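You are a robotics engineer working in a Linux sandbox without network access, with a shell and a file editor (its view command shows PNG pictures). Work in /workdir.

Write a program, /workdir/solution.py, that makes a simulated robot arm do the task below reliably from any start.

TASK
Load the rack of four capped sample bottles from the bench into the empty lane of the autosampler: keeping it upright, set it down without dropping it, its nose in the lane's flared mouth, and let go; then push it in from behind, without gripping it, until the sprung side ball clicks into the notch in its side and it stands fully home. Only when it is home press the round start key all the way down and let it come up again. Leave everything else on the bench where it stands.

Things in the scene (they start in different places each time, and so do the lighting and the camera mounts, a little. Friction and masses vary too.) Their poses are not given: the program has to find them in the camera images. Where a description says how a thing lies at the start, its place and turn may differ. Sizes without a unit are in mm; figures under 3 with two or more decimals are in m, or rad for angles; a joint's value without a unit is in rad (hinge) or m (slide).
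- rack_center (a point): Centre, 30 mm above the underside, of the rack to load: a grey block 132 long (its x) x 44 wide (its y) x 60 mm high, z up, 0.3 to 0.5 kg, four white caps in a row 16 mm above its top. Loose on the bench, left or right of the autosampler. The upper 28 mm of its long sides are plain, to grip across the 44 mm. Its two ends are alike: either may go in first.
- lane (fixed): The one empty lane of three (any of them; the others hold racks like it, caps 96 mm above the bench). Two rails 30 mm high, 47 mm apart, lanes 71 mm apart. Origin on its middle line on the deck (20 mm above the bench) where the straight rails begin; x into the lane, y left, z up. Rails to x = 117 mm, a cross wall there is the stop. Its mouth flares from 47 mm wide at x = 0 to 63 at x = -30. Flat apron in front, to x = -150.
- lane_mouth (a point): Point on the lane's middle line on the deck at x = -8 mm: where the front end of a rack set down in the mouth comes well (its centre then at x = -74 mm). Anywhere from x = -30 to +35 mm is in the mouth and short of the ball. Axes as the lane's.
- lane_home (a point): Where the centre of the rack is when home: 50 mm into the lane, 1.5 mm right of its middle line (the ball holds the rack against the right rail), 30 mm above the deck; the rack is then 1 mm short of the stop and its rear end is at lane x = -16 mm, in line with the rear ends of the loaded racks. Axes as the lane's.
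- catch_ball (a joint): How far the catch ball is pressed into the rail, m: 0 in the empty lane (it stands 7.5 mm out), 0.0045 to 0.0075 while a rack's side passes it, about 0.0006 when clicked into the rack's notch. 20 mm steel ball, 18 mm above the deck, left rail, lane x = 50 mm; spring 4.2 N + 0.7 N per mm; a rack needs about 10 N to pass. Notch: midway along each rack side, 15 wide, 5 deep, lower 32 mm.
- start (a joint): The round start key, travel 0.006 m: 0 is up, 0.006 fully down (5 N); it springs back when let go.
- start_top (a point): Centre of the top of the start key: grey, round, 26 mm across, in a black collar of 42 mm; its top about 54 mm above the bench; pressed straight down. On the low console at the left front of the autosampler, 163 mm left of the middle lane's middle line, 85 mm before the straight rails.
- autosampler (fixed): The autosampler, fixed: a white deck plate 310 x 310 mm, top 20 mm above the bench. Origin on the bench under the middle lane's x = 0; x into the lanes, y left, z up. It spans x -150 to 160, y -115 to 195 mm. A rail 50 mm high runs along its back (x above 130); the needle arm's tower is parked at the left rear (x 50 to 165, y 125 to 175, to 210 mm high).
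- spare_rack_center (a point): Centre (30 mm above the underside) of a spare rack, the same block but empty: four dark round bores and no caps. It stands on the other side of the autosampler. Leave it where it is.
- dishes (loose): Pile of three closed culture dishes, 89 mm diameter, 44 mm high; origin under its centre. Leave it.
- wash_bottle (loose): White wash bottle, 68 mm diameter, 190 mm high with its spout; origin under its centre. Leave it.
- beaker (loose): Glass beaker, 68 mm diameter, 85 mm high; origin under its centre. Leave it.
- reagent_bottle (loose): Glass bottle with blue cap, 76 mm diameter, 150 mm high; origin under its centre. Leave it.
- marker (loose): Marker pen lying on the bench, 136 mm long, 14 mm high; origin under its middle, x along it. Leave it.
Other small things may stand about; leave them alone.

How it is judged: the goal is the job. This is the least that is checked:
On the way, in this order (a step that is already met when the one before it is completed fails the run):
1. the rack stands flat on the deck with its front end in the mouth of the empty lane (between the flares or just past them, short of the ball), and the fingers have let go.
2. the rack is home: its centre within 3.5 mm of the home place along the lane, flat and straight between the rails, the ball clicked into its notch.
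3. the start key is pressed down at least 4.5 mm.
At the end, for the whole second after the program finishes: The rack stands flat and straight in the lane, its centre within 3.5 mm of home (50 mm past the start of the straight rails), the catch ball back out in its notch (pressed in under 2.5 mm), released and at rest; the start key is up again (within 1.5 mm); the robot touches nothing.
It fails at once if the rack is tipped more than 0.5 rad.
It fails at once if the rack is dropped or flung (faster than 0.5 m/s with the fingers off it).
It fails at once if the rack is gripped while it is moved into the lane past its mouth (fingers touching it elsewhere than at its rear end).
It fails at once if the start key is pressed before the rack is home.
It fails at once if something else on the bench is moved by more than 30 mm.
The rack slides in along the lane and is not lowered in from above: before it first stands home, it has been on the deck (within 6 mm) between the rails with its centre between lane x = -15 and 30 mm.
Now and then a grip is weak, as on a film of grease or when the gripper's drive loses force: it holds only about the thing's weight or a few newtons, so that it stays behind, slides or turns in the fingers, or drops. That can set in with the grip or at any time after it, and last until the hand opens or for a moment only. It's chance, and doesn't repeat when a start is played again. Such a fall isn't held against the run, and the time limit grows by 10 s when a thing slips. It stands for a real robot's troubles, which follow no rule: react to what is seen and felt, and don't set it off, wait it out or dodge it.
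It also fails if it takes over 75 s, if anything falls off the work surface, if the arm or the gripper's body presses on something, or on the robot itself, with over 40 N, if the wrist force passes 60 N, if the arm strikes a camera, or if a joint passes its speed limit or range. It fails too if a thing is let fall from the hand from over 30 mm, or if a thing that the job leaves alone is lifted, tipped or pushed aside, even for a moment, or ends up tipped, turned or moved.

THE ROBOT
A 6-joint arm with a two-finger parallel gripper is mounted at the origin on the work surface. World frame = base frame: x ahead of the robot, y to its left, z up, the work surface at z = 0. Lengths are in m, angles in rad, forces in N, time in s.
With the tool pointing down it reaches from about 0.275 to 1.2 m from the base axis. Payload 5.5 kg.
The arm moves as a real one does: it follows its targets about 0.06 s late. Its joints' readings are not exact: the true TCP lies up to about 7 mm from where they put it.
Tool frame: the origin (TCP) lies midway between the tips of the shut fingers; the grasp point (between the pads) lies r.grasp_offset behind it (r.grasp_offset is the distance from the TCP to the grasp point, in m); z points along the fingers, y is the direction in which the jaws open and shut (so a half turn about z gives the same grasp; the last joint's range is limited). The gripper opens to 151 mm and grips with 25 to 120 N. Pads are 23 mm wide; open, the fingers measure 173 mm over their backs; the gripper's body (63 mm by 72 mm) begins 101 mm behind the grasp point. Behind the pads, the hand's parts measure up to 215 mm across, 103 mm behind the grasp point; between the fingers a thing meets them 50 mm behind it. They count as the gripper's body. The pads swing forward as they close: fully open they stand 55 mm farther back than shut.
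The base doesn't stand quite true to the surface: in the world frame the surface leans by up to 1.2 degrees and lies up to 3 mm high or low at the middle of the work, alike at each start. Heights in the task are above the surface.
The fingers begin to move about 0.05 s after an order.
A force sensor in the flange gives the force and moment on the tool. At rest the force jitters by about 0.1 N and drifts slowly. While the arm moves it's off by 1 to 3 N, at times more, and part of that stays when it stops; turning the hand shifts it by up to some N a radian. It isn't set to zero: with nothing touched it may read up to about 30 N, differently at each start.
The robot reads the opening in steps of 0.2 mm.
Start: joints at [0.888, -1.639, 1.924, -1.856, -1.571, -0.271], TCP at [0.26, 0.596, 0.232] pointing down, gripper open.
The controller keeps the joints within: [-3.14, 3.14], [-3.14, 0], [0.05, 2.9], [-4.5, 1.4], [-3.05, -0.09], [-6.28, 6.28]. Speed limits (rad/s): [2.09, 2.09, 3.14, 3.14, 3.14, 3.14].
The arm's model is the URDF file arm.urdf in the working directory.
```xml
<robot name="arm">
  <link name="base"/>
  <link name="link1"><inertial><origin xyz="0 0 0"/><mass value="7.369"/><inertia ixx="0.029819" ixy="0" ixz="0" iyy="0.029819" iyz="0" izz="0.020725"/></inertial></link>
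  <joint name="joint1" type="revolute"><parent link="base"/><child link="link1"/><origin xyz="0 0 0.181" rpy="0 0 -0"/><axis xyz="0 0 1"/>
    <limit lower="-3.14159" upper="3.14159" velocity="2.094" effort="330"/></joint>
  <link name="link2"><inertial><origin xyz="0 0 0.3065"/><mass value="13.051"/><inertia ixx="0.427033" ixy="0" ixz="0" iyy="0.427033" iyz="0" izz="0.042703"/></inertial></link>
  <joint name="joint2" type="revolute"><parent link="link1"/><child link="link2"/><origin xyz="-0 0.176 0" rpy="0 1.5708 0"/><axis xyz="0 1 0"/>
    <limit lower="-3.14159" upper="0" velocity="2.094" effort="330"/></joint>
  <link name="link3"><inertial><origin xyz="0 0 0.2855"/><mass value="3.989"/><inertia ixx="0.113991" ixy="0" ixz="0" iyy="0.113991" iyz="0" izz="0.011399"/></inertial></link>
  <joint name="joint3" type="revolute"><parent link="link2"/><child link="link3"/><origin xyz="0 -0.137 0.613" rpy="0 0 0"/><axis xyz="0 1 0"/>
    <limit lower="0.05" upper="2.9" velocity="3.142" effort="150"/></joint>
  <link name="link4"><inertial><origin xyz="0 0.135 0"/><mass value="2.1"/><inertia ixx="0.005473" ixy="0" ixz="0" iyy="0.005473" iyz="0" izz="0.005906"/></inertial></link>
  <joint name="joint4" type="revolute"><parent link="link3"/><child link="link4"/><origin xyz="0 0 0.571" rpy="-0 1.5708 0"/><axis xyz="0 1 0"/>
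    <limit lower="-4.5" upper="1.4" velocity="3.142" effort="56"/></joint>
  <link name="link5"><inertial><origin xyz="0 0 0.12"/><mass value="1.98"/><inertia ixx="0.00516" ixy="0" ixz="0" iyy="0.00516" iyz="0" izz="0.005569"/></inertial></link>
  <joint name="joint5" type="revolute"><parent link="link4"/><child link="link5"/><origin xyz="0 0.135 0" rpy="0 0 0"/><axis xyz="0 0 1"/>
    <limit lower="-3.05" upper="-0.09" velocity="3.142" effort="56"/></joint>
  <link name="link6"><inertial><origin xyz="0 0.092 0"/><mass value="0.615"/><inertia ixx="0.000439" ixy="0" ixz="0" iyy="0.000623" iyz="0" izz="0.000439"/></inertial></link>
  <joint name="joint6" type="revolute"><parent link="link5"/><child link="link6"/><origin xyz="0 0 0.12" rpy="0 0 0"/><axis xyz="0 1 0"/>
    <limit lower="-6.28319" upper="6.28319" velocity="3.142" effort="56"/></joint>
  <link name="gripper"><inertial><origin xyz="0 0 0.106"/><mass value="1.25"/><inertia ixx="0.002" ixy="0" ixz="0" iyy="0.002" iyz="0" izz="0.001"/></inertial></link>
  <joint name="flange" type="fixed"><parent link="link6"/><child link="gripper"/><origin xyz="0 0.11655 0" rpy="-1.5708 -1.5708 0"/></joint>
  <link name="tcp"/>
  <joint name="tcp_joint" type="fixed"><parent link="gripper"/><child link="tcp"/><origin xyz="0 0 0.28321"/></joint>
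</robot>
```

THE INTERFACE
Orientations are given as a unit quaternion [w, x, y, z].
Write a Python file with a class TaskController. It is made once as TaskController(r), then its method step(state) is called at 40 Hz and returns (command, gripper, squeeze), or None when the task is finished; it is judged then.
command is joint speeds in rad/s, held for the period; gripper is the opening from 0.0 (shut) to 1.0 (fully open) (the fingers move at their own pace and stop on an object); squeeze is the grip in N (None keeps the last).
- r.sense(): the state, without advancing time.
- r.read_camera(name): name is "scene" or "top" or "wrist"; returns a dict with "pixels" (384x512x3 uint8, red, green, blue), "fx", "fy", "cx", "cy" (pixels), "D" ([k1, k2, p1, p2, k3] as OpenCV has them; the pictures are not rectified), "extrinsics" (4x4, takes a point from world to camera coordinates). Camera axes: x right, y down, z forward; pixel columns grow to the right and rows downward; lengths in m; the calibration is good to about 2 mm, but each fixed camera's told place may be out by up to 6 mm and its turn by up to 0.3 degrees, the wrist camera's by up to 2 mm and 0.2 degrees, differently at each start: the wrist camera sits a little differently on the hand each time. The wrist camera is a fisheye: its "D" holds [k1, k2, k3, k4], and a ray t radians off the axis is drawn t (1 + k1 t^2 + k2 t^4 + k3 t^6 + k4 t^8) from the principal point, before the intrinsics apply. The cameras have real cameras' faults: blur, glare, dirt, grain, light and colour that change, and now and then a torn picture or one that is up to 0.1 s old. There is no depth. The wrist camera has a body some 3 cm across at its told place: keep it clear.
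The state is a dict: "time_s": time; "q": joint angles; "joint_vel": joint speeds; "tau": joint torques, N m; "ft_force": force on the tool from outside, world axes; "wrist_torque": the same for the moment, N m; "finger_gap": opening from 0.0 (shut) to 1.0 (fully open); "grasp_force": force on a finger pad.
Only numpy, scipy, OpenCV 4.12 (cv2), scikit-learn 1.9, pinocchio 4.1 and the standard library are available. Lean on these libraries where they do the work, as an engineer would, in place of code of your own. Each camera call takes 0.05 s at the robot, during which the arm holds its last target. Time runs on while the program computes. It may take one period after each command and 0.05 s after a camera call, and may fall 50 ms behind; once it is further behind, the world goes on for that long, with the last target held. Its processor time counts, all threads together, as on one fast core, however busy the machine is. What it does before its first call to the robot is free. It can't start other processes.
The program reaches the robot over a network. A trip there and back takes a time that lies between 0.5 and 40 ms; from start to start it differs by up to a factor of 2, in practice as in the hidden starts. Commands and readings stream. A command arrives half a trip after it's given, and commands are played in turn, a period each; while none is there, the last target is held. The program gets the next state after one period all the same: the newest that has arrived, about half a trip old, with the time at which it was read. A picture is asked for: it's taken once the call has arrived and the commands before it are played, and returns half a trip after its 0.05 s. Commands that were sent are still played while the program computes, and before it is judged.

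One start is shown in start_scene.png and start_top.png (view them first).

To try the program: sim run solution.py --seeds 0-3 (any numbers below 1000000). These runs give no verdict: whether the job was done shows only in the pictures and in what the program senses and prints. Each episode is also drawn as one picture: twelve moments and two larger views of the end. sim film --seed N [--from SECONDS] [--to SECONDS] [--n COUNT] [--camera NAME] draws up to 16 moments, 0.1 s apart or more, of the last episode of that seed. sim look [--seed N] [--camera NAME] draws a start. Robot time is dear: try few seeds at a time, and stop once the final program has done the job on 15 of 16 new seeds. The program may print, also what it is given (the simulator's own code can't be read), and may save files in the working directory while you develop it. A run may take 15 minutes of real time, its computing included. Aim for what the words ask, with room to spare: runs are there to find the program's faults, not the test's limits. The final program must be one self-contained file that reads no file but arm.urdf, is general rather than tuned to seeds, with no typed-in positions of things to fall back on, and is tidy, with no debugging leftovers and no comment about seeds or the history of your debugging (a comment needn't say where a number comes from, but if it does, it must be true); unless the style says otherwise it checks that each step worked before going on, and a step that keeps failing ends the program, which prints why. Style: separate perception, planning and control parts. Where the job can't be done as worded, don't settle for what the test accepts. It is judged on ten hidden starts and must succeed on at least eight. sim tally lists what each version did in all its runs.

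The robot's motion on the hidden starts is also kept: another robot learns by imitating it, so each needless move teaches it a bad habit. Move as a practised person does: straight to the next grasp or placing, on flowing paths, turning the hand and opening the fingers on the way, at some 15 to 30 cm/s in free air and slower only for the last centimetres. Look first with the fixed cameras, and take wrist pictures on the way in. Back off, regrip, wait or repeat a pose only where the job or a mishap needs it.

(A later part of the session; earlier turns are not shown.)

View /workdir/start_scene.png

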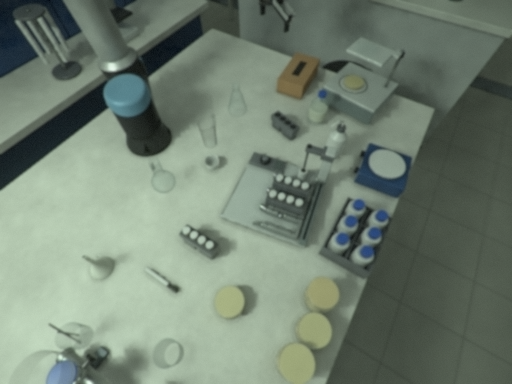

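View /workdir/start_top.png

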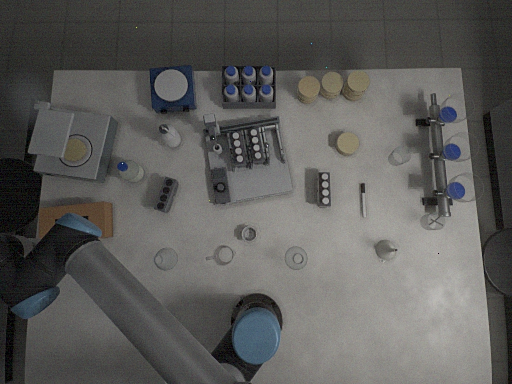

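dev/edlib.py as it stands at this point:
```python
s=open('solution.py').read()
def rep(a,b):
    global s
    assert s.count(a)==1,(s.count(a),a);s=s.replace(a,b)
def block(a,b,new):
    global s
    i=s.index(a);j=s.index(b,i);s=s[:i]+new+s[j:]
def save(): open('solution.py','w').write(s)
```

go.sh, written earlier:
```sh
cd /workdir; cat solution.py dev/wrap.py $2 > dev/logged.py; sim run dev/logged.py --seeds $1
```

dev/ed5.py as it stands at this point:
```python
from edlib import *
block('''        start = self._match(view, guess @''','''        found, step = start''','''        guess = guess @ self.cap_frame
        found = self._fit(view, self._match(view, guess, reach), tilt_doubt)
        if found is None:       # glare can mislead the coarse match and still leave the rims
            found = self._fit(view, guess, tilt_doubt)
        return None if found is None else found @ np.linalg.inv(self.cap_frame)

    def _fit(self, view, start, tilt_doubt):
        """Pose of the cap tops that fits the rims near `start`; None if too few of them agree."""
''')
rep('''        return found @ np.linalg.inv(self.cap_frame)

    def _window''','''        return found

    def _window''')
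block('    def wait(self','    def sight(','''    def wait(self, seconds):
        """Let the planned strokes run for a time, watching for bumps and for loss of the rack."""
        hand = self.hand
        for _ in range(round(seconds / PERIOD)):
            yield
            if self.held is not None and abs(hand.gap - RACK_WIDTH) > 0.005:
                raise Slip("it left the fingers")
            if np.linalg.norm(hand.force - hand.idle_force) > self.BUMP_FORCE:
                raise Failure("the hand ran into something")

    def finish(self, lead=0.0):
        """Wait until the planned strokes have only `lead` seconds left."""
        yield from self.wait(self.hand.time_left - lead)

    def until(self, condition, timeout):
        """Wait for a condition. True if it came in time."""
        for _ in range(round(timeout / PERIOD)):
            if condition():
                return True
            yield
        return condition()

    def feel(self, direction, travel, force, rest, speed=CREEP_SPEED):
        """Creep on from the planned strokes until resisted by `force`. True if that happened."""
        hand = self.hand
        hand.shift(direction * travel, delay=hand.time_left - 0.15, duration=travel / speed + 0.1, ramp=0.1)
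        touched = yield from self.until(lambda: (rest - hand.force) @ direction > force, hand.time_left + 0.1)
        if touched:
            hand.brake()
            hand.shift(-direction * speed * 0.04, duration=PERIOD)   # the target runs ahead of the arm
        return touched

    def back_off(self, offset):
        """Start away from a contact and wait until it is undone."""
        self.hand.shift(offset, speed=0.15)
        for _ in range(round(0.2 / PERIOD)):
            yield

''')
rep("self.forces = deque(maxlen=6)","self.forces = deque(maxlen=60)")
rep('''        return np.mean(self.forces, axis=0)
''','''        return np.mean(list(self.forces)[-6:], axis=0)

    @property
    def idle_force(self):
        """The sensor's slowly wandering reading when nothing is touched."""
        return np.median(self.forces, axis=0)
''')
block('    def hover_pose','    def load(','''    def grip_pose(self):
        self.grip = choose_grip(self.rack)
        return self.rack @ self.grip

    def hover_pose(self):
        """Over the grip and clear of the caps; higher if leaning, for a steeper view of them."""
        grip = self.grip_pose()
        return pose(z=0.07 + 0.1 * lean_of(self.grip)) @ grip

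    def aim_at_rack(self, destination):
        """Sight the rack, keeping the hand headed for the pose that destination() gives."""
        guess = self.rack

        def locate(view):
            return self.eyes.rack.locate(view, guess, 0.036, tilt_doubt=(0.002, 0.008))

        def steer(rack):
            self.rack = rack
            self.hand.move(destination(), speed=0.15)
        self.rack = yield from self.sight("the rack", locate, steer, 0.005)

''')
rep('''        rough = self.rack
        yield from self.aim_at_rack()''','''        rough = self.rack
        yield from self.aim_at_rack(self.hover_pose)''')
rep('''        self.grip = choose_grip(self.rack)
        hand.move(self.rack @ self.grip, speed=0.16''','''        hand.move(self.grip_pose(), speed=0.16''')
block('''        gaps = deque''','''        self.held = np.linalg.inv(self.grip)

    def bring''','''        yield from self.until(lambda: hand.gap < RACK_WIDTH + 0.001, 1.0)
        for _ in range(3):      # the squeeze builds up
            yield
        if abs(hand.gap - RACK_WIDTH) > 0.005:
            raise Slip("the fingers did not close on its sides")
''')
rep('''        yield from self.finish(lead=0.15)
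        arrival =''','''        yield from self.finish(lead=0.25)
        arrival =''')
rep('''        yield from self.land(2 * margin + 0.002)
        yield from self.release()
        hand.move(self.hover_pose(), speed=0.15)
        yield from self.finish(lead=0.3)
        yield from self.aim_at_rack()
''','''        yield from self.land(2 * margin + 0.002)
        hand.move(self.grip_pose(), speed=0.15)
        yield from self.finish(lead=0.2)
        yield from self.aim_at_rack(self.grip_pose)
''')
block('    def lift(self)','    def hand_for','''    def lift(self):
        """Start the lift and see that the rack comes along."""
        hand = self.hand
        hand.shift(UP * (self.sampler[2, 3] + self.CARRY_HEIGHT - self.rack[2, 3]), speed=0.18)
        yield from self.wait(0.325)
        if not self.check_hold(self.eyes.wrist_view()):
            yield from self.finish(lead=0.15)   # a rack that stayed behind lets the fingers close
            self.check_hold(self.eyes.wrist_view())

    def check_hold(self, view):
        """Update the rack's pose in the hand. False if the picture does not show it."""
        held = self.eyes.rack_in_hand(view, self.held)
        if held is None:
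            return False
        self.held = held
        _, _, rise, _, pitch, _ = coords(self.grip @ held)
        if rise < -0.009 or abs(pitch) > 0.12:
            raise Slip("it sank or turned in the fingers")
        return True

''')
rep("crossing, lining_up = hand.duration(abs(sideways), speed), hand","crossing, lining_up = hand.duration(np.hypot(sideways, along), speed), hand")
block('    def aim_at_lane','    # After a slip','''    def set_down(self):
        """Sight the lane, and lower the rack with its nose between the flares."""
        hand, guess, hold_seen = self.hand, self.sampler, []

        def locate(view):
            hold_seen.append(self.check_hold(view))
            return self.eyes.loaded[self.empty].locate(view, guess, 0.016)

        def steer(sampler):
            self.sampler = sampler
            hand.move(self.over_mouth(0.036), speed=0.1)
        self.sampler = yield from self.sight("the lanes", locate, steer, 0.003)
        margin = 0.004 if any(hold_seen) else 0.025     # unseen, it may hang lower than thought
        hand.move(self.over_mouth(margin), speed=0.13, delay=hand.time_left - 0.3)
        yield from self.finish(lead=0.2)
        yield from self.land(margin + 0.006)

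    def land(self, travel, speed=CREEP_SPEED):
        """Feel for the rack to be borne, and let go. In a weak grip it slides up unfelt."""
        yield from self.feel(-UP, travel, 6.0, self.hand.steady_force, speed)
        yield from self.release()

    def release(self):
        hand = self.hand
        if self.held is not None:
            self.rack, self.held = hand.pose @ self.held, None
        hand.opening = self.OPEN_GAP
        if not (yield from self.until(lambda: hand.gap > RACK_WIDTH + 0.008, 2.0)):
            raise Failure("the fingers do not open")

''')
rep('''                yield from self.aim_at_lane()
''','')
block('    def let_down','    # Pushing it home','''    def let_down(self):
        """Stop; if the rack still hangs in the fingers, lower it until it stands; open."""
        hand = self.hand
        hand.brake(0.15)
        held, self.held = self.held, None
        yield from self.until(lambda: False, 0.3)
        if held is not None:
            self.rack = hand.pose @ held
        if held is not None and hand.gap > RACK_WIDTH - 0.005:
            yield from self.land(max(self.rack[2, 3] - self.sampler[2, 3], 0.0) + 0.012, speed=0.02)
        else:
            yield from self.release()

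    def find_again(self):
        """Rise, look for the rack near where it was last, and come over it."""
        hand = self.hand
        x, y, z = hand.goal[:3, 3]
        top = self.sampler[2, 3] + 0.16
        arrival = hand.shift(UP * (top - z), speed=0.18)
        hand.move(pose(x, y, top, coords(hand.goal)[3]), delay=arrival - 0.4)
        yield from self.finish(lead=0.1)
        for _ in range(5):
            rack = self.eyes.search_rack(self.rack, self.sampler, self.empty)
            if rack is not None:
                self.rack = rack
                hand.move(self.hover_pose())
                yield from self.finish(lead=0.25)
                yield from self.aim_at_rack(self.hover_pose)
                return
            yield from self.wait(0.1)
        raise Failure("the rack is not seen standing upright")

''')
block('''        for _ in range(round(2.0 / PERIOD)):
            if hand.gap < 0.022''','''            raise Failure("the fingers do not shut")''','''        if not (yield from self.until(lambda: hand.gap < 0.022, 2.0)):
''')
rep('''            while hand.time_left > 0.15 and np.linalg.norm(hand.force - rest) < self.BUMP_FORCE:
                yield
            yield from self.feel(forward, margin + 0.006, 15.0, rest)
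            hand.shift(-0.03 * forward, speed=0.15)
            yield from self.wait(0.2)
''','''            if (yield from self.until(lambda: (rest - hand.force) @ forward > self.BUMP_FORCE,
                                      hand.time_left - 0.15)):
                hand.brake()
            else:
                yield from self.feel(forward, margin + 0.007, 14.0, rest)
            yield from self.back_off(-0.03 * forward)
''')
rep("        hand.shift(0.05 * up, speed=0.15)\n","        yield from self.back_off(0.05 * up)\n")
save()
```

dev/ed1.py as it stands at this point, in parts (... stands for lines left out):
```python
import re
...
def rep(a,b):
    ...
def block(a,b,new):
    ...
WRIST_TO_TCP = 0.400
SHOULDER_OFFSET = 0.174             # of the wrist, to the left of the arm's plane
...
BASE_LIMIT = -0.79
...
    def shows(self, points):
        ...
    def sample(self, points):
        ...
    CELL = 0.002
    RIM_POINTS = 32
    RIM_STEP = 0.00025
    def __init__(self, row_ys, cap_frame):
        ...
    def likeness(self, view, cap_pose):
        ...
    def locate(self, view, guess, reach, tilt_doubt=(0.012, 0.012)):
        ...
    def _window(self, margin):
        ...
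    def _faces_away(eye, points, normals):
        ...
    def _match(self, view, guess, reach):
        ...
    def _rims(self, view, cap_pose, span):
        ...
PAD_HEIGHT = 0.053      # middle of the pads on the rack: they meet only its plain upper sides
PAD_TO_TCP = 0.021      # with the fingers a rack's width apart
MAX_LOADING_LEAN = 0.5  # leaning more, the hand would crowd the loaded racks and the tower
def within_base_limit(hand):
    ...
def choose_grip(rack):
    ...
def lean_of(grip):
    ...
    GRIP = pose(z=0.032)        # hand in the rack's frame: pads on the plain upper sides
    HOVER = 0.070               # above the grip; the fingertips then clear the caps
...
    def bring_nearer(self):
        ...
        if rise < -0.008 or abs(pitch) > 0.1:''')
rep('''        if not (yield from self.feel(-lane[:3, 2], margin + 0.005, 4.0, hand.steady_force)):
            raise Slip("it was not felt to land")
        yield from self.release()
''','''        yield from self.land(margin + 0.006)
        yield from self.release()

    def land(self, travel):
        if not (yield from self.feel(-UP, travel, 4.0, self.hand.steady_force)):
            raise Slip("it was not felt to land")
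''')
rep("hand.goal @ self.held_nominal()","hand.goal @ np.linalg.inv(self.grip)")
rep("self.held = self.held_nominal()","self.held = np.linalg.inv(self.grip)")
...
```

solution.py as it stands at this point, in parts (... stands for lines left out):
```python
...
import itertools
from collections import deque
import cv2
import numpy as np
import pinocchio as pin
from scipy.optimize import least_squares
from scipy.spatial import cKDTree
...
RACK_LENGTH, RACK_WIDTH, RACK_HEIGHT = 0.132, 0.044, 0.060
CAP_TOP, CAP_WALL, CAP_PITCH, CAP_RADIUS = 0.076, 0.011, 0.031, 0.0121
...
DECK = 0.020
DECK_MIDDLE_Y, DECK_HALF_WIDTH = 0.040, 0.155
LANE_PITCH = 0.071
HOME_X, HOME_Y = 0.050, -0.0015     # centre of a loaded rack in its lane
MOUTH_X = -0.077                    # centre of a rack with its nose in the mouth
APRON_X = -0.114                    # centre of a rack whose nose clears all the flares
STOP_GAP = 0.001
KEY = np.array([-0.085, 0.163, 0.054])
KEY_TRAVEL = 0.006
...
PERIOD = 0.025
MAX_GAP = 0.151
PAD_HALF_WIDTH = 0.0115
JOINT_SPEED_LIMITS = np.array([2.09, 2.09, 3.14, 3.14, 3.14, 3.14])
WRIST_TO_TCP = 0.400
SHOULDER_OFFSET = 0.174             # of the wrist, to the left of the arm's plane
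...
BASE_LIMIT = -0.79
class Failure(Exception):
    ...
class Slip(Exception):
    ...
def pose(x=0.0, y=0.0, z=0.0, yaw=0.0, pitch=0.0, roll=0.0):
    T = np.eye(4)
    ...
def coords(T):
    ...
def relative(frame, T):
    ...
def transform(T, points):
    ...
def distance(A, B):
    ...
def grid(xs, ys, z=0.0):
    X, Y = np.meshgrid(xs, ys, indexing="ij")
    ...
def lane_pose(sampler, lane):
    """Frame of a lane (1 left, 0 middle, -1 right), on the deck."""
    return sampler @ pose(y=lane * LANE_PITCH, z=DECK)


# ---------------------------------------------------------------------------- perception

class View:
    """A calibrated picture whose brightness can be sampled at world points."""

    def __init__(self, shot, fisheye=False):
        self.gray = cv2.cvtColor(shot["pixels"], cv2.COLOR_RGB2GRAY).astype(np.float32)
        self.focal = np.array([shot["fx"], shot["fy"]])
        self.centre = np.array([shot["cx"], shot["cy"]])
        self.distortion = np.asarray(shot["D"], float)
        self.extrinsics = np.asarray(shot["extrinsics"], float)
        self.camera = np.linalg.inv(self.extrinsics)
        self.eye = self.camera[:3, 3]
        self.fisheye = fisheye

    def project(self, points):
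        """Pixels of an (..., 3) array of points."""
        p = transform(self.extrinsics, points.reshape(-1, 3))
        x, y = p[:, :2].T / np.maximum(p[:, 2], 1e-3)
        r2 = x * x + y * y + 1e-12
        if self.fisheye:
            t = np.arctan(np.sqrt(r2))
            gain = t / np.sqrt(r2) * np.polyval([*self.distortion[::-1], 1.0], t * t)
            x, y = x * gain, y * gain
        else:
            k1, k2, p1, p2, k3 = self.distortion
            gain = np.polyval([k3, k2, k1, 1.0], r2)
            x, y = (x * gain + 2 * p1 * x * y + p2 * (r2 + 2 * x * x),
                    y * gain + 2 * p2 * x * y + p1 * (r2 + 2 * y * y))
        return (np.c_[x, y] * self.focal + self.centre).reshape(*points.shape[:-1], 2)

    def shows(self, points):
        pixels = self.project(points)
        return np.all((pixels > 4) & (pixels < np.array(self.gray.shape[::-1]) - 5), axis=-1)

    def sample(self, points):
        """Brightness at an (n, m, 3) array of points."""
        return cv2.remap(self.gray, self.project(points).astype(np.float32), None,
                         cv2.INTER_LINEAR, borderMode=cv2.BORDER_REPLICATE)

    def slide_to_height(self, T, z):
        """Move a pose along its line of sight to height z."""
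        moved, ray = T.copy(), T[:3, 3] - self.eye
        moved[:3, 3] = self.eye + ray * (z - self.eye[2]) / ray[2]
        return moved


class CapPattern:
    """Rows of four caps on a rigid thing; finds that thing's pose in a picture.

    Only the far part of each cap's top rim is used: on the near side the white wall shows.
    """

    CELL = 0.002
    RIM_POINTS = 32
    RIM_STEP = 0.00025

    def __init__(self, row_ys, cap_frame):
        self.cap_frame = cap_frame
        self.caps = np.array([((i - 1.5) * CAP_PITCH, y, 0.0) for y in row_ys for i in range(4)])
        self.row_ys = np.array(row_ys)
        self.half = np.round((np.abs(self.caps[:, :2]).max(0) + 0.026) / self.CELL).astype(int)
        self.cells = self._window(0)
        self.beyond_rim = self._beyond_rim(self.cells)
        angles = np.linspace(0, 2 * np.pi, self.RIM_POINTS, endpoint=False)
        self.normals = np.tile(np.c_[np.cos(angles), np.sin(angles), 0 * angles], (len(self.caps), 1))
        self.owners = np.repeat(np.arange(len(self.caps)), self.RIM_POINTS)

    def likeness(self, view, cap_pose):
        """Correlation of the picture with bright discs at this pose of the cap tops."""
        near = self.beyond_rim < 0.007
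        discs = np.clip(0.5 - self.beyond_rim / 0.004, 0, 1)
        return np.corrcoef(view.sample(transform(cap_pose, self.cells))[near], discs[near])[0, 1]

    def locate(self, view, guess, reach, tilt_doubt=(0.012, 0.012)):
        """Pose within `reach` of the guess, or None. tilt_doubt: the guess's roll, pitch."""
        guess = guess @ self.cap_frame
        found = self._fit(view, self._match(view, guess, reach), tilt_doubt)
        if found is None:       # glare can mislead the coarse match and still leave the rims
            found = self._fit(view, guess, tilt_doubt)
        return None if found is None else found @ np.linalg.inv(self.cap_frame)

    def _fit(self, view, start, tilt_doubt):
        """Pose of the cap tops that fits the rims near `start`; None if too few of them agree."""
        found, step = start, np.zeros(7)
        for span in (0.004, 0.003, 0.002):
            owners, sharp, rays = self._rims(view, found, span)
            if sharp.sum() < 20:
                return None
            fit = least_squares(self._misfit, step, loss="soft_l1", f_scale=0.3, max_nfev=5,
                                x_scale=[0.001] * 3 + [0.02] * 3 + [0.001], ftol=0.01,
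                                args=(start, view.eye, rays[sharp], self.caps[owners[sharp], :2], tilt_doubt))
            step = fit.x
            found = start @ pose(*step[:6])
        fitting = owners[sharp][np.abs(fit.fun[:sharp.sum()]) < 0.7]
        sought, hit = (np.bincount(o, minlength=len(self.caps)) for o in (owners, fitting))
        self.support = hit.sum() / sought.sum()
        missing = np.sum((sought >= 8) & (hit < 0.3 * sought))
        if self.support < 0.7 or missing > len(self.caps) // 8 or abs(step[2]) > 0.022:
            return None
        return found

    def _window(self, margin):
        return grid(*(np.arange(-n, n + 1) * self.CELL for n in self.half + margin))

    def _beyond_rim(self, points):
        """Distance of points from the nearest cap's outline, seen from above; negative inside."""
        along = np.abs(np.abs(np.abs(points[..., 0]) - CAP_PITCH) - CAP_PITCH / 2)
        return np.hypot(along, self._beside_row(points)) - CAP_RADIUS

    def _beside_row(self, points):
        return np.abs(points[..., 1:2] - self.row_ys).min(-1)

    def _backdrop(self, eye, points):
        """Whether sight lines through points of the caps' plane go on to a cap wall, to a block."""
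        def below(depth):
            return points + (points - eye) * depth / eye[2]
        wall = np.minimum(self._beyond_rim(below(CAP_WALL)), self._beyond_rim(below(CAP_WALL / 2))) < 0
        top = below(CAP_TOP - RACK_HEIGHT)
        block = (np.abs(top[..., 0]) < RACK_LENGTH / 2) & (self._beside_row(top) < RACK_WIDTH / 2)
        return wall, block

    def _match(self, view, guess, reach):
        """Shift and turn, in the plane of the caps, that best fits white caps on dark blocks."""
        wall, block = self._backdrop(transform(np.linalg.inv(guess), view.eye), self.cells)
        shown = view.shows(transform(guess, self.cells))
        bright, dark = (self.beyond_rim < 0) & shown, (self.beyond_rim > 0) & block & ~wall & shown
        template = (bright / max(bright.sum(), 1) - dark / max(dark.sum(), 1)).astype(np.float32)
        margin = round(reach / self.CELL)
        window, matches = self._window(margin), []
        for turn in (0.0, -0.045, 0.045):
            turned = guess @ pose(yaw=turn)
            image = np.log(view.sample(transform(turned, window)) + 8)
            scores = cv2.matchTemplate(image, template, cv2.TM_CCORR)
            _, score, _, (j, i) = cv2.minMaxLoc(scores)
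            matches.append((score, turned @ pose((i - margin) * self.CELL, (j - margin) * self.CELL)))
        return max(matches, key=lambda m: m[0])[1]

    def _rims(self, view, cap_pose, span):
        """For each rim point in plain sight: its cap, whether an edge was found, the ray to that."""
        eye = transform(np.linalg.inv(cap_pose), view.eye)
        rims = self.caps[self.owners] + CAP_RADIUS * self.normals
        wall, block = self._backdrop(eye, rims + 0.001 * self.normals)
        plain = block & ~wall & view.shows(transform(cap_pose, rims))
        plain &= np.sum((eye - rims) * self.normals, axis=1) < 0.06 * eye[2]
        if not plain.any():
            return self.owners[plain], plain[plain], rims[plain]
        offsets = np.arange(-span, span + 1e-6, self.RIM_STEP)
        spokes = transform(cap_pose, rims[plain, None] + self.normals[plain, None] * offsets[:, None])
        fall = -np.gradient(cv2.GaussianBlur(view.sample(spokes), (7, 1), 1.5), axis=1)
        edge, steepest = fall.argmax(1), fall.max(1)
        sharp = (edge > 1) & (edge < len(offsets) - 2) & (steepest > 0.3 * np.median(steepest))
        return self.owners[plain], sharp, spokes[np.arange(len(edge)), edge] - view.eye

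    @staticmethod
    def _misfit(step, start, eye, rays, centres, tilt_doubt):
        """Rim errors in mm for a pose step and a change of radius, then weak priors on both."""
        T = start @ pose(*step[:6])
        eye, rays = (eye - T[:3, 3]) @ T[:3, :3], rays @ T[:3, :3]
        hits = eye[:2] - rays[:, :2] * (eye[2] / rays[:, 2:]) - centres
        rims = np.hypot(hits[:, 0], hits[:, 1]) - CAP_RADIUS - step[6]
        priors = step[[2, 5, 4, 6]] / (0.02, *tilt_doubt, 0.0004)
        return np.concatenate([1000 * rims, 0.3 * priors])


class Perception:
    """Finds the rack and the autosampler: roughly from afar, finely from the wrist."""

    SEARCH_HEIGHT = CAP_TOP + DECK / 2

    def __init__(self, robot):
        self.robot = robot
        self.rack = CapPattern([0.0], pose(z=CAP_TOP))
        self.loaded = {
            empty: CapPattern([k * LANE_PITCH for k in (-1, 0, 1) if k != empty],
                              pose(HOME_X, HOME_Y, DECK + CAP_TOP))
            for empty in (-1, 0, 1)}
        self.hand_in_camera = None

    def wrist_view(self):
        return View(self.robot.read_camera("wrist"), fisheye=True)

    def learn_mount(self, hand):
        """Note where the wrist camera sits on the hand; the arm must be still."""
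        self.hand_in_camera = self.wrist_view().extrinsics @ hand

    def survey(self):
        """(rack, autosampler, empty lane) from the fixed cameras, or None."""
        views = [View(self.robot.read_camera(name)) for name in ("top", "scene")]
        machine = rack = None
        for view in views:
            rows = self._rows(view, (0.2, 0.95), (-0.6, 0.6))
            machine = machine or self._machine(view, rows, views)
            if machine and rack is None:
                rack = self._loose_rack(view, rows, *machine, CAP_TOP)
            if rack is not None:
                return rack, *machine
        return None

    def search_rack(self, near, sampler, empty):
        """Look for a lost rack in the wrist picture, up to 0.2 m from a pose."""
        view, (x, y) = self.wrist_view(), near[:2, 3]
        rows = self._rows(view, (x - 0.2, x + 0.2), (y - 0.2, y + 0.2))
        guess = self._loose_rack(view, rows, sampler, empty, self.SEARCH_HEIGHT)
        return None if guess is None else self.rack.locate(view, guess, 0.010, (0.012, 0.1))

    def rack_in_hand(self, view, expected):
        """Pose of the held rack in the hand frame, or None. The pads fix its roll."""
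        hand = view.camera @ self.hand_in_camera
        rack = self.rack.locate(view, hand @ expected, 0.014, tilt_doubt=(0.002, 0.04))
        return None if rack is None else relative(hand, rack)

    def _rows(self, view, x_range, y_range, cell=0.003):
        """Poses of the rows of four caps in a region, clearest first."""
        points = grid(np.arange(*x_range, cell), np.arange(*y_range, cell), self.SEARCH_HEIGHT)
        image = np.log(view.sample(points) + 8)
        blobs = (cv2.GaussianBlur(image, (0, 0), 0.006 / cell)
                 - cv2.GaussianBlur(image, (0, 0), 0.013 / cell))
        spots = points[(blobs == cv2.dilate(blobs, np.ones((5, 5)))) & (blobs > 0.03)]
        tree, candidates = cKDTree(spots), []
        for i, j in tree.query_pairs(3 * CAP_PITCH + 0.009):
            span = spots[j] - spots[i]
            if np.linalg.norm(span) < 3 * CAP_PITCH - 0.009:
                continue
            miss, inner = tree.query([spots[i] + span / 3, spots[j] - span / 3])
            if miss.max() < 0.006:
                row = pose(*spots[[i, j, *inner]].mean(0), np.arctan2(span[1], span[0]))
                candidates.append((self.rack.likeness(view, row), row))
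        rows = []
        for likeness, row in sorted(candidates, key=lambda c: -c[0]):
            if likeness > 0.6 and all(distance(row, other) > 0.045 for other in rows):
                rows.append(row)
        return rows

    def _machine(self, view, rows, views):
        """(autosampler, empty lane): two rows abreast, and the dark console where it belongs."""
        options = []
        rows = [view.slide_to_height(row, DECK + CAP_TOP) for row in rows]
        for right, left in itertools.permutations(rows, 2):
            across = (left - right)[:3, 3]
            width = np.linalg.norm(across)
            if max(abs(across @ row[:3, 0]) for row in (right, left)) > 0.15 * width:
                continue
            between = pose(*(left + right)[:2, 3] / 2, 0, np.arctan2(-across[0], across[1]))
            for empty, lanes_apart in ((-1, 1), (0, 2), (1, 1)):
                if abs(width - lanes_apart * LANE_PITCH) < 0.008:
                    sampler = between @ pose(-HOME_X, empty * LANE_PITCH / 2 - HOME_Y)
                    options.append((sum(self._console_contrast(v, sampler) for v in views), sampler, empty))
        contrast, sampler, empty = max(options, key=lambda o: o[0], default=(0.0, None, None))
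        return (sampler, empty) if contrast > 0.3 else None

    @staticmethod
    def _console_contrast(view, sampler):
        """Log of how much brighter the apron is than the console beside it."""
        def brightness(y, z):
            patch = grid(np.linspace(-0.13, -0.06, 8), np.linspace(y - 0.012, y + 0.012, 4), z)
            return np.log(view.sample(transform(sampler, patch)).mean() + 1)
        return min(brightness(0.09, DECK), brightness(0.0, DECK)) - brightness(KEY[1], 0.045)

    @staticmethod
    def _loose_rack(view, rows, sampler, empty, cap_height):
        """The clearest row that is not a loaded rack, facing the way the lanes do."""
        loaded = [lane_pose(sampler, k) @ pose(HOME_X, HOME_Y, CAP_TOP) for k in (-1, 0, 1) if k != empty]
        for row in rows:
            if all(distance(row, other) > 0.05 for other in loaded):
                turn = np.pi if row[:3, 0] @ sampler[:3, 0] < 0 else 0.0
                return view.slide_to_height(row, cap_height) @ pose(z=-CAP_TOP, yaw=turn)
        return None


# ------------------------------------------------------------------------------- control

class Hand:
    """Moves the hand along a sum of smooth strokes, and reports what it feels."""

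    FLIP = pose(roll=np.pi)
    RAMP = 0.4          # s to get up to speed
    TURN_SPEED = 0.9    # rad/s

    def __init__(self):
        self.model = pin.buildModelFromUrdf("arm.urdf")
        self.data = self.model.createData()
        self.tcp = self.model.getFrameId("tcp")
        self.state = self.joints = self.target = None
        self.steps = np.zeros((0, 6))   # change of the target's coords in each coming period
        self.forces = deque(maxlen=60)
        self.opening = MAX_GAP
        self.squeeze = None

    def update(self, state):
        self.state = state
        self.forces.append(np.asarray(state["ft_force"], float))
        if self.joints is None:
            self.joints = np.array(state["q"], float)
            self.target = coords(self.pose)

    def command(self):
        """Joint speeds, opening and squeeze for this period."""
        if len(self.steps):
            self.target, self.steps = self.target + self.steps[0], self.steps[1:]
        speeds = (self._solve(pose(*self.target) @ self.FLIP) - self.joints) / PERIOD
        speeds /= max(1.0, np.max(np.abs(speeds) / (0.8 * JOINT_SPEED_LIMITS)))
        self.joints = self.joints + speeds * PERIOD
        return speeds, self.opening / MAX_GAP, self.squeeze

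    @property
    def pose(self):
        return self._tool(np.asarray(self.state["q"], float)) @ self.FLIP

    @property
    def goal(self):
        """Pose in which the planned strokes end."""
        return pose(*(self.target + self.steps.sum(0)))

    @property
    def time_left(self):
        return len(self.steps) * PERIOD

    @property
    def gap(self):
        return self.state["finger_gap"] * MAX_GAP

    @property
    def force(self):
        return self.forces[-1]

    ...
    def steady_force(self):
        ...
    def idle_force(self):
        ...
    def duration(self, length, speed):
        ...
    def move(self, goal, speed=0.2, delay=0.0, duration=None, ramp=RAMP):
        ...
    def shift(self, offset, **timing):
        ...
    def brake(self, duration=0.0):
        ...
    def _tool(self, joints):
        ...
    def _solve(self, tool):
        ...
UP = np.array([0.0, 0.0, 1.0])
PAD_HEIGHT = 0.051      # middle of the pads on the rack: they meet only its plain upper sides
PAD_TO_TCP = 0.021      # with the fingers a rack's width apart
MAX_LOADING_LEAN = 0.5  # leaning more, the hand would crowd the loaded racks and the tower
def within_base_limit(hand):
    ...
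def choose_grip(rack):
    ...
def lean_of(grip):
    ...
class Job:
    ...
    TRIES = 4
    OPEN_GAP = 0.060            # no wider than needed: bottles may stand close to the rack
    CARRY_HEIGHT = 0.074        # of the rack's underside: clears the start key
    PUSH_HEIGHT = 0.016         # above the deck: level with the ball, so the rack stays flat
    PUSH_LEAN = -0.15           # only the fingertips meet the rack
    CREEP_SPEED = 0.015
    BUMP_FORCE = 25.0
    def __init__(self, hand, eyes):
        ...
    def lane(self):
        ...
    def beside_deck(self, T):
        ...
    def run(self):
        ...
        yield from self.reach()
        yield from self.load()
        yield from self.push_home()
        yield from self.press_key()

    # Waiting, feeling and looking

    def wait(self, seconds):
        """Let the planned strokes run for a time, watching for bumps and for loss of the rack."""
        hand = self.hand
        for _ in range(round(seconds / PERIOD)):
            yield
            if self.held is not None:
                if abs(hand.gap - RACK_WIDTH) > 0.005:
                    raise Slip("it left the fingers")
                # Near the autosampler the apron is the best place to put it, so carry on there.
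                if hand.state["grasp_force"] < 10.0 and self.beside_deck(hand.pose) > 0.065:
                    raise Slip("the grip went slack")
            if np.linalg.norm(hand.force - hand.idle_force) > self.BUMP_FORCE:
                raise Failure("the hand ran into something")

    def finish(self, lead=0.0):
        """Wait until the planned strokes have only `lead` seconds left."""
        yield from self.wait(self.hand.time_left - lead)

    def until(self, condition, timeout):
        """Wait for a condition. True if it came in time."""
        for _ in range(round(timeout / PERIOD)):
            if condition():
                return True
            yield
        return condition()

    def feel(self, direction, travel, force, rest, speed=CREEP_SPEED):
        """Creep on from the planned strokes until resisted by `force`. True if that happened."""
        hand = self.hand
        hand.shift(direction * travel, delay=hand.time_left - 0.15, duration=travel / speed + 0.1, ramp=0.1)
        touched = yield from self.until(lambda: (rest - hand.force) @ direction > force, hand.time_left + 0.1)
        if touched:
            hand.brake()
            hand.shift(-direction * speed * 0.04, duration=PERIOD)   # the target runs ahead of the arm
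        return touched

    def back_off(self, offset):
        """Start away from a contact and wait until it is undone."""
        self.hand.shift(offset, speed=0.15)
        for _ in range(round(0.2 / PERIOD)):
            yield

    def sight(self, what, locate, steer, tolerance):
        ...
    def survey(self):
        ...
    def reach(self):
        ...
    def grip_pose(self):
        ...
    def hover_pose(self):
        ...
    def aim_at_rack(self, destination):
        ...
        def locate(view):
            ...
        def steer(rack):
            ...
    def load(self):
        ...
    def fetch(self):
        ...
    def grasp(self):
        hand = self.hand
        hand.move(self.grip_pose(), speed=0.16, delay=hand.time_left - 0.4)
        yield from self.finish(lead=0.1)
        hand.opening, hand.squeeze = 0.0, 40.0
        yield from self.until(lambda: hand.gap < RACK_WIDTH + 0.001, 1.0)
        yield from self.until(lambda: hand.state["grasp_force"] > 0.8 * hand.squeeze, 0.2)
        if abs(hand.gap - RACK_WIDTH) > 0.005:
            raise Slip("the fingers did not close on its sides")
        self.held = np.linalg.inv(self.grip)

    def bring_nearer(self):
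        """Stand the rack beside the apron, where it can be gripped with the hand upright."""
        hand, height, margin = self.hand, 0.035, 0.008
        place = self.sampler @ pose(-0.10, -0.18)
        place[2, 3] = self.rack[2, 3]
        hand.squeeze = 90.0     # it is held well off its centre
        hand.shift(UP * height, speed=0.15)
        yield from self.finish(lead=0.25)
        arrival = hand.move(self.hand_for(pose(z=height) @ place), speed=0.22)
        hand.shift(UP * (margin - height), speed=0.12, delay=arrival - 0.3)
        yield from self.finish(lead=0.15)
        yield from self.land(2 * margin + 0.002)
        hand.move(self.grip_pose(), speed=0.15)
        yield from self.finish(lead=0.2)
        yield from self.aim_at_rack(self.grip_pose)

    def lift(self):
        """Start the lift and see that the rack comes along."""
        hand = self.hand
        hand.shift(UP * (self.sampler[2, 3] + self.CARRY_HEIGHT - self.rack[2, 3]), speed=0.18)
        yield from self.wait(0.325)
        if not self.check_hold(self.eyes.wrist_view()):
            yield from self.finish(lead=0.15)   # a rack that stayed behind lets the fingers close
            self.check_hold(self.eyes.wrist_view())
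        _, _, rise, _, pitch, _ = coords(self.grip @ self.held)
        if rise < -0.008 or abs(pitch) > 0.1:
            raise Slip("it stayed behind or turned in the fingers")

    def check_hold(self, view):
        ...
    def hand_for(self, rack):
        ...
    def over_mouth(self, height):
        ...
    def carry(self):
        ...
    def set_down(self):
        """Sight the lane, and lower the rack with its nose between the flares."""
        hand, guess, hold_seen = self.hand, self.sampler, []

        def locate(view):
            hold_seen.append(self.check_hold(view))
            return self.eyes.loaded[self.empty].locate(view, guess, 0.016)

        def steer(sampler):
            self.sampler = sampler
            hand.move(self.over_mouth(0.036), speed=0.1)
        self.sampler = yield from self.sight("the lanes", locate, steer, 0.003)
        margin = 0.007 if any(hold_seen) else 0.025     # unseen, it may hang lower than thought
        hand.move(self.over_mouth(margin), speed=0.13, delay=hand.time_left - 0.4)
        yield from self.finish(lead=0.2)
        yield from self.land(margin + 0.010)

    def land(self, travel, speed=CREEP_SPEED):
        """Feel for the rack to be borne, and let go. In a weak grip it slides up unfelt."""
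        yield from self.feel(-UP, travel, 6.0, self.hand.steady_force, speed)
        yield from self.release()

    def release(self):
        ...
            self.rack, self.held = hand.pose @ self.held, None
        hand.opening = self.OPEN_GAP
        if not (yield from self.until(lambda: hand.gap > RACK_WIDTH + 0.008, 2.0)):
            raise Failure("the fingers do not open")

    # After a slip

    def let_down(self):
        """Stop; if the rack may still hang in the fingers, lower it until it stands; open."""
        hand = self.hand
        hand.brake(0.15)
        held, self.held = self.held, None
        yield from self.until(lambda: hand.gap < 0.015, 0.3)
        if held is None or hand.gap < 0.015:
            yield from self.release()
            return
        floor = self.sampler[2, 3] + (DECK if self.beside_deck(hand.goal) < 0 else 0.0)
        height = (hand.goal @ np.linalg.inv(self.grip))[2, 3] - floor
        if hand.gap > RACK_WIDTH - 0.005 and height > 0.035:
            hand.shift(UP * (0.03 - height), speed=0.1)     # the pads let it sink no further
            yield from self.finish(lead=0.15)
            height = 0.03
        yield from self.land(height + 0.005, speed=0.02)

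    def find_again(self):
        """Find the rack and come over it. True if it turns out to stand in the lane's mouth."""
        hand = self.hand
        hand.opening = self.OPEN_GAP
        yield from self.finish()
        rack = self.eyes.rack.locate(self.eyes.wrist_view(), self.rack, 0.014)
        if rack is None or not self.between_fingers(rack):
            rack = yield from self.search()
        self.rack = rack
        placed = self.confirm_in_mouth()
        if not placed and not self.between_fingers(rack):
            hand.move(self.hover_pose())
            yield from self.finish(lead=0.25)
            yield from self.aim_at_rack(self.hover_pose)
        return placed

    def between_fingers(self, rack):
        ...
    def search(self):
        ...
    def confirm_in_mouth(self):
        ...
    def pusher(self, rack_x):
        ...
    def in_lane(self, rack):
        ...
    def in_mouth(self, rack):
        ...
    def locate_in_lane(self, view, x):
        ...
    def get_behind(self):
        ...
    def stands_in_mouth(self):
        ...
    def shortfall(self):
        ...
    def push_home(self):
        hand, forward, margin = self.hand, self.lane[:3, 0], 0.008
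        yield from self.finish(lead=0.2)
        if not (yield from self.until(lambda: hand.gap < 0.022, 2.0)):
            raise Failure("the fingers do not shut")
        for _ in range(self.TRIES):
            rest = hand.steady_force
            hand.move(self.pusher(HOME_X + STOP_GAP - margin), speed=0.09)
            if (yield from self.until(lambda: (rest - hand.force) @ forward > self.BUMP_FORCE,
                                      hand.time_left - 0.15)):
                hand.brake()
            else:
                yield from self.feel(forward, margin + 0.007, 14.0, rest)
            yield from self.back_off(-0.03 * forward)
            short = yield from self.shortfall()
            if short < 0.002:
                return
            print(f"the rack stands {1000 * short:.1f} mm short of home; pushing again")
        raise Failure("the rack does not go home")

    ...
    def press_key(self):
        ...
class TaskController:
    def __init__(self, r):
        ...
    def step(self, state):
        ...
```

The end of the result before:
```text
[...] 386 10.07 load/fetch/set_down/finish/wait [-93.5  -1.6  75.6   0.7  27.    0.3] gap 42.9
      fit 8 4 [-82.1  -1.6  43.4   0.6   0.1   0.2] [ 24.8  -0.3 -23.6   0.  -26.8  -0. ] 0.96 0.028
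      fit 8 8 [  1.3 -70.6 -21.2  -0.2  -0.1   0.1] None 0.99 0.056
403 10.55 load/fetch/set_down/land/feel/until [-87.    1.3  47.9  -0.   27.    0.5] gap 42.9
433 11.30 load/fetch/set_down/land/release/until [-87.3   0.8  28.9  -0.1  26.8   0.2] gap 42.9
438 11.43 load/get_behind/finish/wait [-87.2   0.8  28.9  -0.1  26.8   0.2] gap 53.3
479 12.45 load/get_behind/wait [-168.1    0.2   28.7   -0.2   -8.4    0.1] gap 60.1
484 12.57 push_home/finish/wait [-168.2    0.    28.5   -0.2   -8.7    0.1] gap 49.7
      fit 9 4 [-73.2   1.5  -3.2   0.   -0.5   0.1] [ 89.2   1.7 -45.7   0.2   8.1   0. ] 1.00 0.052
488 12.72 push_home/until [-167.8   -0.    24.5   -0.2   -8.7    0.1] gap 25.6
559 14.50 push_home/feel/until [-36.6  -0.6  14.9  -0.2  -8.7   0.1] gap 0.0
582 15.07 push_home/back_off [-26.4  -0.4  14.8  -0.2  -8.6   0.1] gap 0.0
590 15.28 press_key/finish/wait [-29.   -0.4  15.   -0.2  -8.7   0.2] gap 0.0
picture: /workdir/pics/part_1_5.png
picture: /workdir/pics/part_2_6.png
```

```bash
cd /workdir; cat > dev/ed7.py <<'E'
from edlib import *
block('    def wait(self','    def finish(','''    def watch_grip(self):
        hand = self.hand
        if self.held is None:
            return
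        if hand.empty or abs(hand.gap - RACK_WIDTH) > 0.005:
            raise Slip("it left the fingers")
        # Near the autosampler the apron is the best place to put it, so carry on there.
        if hand.pad_forces[-1] < 10.0 and self.beside_deck(hand.pose) > 0.065:
            raise Slip("the grip went slack")

    def wait(self, seconds):
        """Let the planned strokes run for a time, watching the grip and for bumps."""
        for _ in range(round(seconds / PERIOD)):
            yield
            self.watch_grip()
            if np.linalg.norm(self.hand.force - self.hand.idle_force) > self.BUMP_FORCE:
                raise Failure("the hand ran into something")

''')
block('    def feel(self','    def back_off','''    def feel(self, direction, travel, force):
        """Creep on from the planned strokes until resisted by `force`. True if that happened.

        During the planned strokes, where the sensor is less steady, twice the force is needed.
        """
        hand, rest = self.hand, self.hand.steady_force
        creep_time = travel / self.CREEP_SPEED + 0.1
        hand.shift(direction * travel, delay=hand.time_left - 0.15, duration=creep_time, ramp=0.1)
        while hand.time_left:
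            yield
            self.watch_grip()
            if (rest - hand.force) @ direction > force * (2 if hand.time_left > creep_time else 1):
                hand.brake()
                lead = (hand.goal - hand.pose)[:3, 3] @ direction   # the arm follows late
                hand.shift(-0.6 * lead * direction, duration=2 * PERIOD)
                return True
        return False

''')
rep('''        self.opening = MAX_GAP
''','''        self.pad_forces = deque(maxlen=2)
        self.opening = MAX_GAP
''')
rep('''        if self.joints is None:''','''        self.pad_forces.append(state["grasp_force"])
        if self.joints is None:''')
rep('''    @property
    def force(self):''','''    @property
    def empty(self):
        return max(self.pad_forces) < 0.8 or self.gap < 0.015

    @property
    def force(self):''')
rep('''hand.state["grasp_force"] > 0.8 * hand.squeeze''','''hand.pad_forces[-1] > 0.8 * hand.squeeze''')
rep("hand.opening, hand.squeeze = 0.0, 40.0","hand.opening, hand.squeeze = 0.0, 28.0  # light enough to slide if the rack lands hard")
rep('''        yield from self.finish(lead=0.15)
        yield from self.land(2 * margin + 0.002)''','''        yield from self.finish(lead=0.3)
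        yield from self.land(2 * margin + 0.002)''')
rep('''        yield from self.finish(lead=0.2)
        yield from self.land(margin + 0.010)''','''        yield from self.land(margin + 0.010)''')
rep("def land(self, travel, speed=CREEP_SPEED):","def land(self, travel):")
rep("self.feel(-UP, travel, 6.0, self.hand.steady_force, speed)","self.feel(-UP, travel, 6.0)")
block('    def let_down','    def find_again','''    def let_down(self):
        """Stop; if the rack still hangs in the fingers, lower it until it stands; open."""
        hand = self.hand
        self.held = None
        hand.brake(0.15)
        hand.shift(UP * max(hand.pose[2, 3] - hand.goal[2, 3], 0.0), duration=0.1)  # sink no further
        yield from self.until(lambda: hand.gap < 0.015, 0.35)
        if hand.empty:
            yield from self.release()
        else:
            floor = self.sampler[2, 3] + (DECK if self.beside_deck(hand.goal) < 0 else 0.0)
            height = (hand.goal @ np.linalg.inv(self.grip))[2, 3] - floor
            yield from self.land(max(height, 0.0) + 0.004)

''')
rep("self.rack, 0.014)\n        if rack is None or","self.rack, 0.014, (0.002, 0.02))\n        if rack is None or")
rep("0.010, (0.012, 0.1))","0.010, (0.002, 0.05))")
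block('''            rest = hand.steady_force
            hand.move(self.pusher(HOME''','''            yield from self.back_off(-0.03''','''            hand.move(self.pusher(HOME_X + STOP_GAP - margin), speed=0.09)
            yield from self.feel(forward, margin + 0.007, 14.0)
''')
rep('''        yield from self.finish(lead=0.15)
        pressed = yield from self.feel(-up, margin + KEY_TRAVEL + 0.008, 9.0, hand.steady_force)''','''        yield from self.finish(lead=0.2)
        pressed = yield from self.feel(-up, margin + KEY_TRAVEL + 0.008, 9.0)''')
save()
E
PYTHONPATH=dev python3 dev/ed7.py
sh dev/go.sh 2 dev/sabB.py;  sh dev/go.sh 6 dev/sabC.py; sh dev/go.sh 5 dev/sabD.py; sim tally | tail -4
```

```text
seed 2: ran (18.68 s)
  peaks (forces smoothed over 0.04 s; joint_speed as a share of its limit): {'wrist_N': 34.69, 'joint_speed': 0.38}
  printed:
    weak from 4.825
    the rack slipped: it left the fingers
    done: the rack is home and the start key has been pressed
    log 785219 lane -1
seed 2 drawn, picture: /workdir/pics/film_56_2.png
1 run
seed 6: ran (15.63 s)
  peaks (forces smoothed over 0.04 s; joint_speed as a share of its limit): {'wrist_N': 21.94, 'joint_speed': 0.35}
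  printed:
    done: the rack is home and the start key has been pressed
    log 794409 lane -1
seed 6 drawn, picture: /workdir/pics/film_57_6.png
1 run
seed 5: ran (7.06 s)
  peaks (forces smoothed over 0.04 s; joint_speed as a share of its limit): {'wrist_N': 8.15, 'joint_speed': 0.2}
  printed:
    weak from 3.7417
    the rack slipped: the grip went slack
    giving up: the rack is not seen standing upright
    log 215982 lane -1
seed 5 drawn, picture: /workdir/pics/film_58_5.png
1 run
version 13, dev/logged.py: 1 runs, on seeds 2; peak wrist force 35 N, highest fall 25 mm, largest shift of a thing to be left alone 0 mm
version 14, dev/logged.py: 1 runs, on seeds 6; peak wrist force 22 N, highest fall 0 mm, largest shift of a thing to be left alone 0 mm
version 15, dev/logged.py: 1 runs, on seeds 5; peak wrist force 8 N, highest fall 44 mm, largest shift of a thing to be left alone 0 mm
The program as it stands hasn't run.
```

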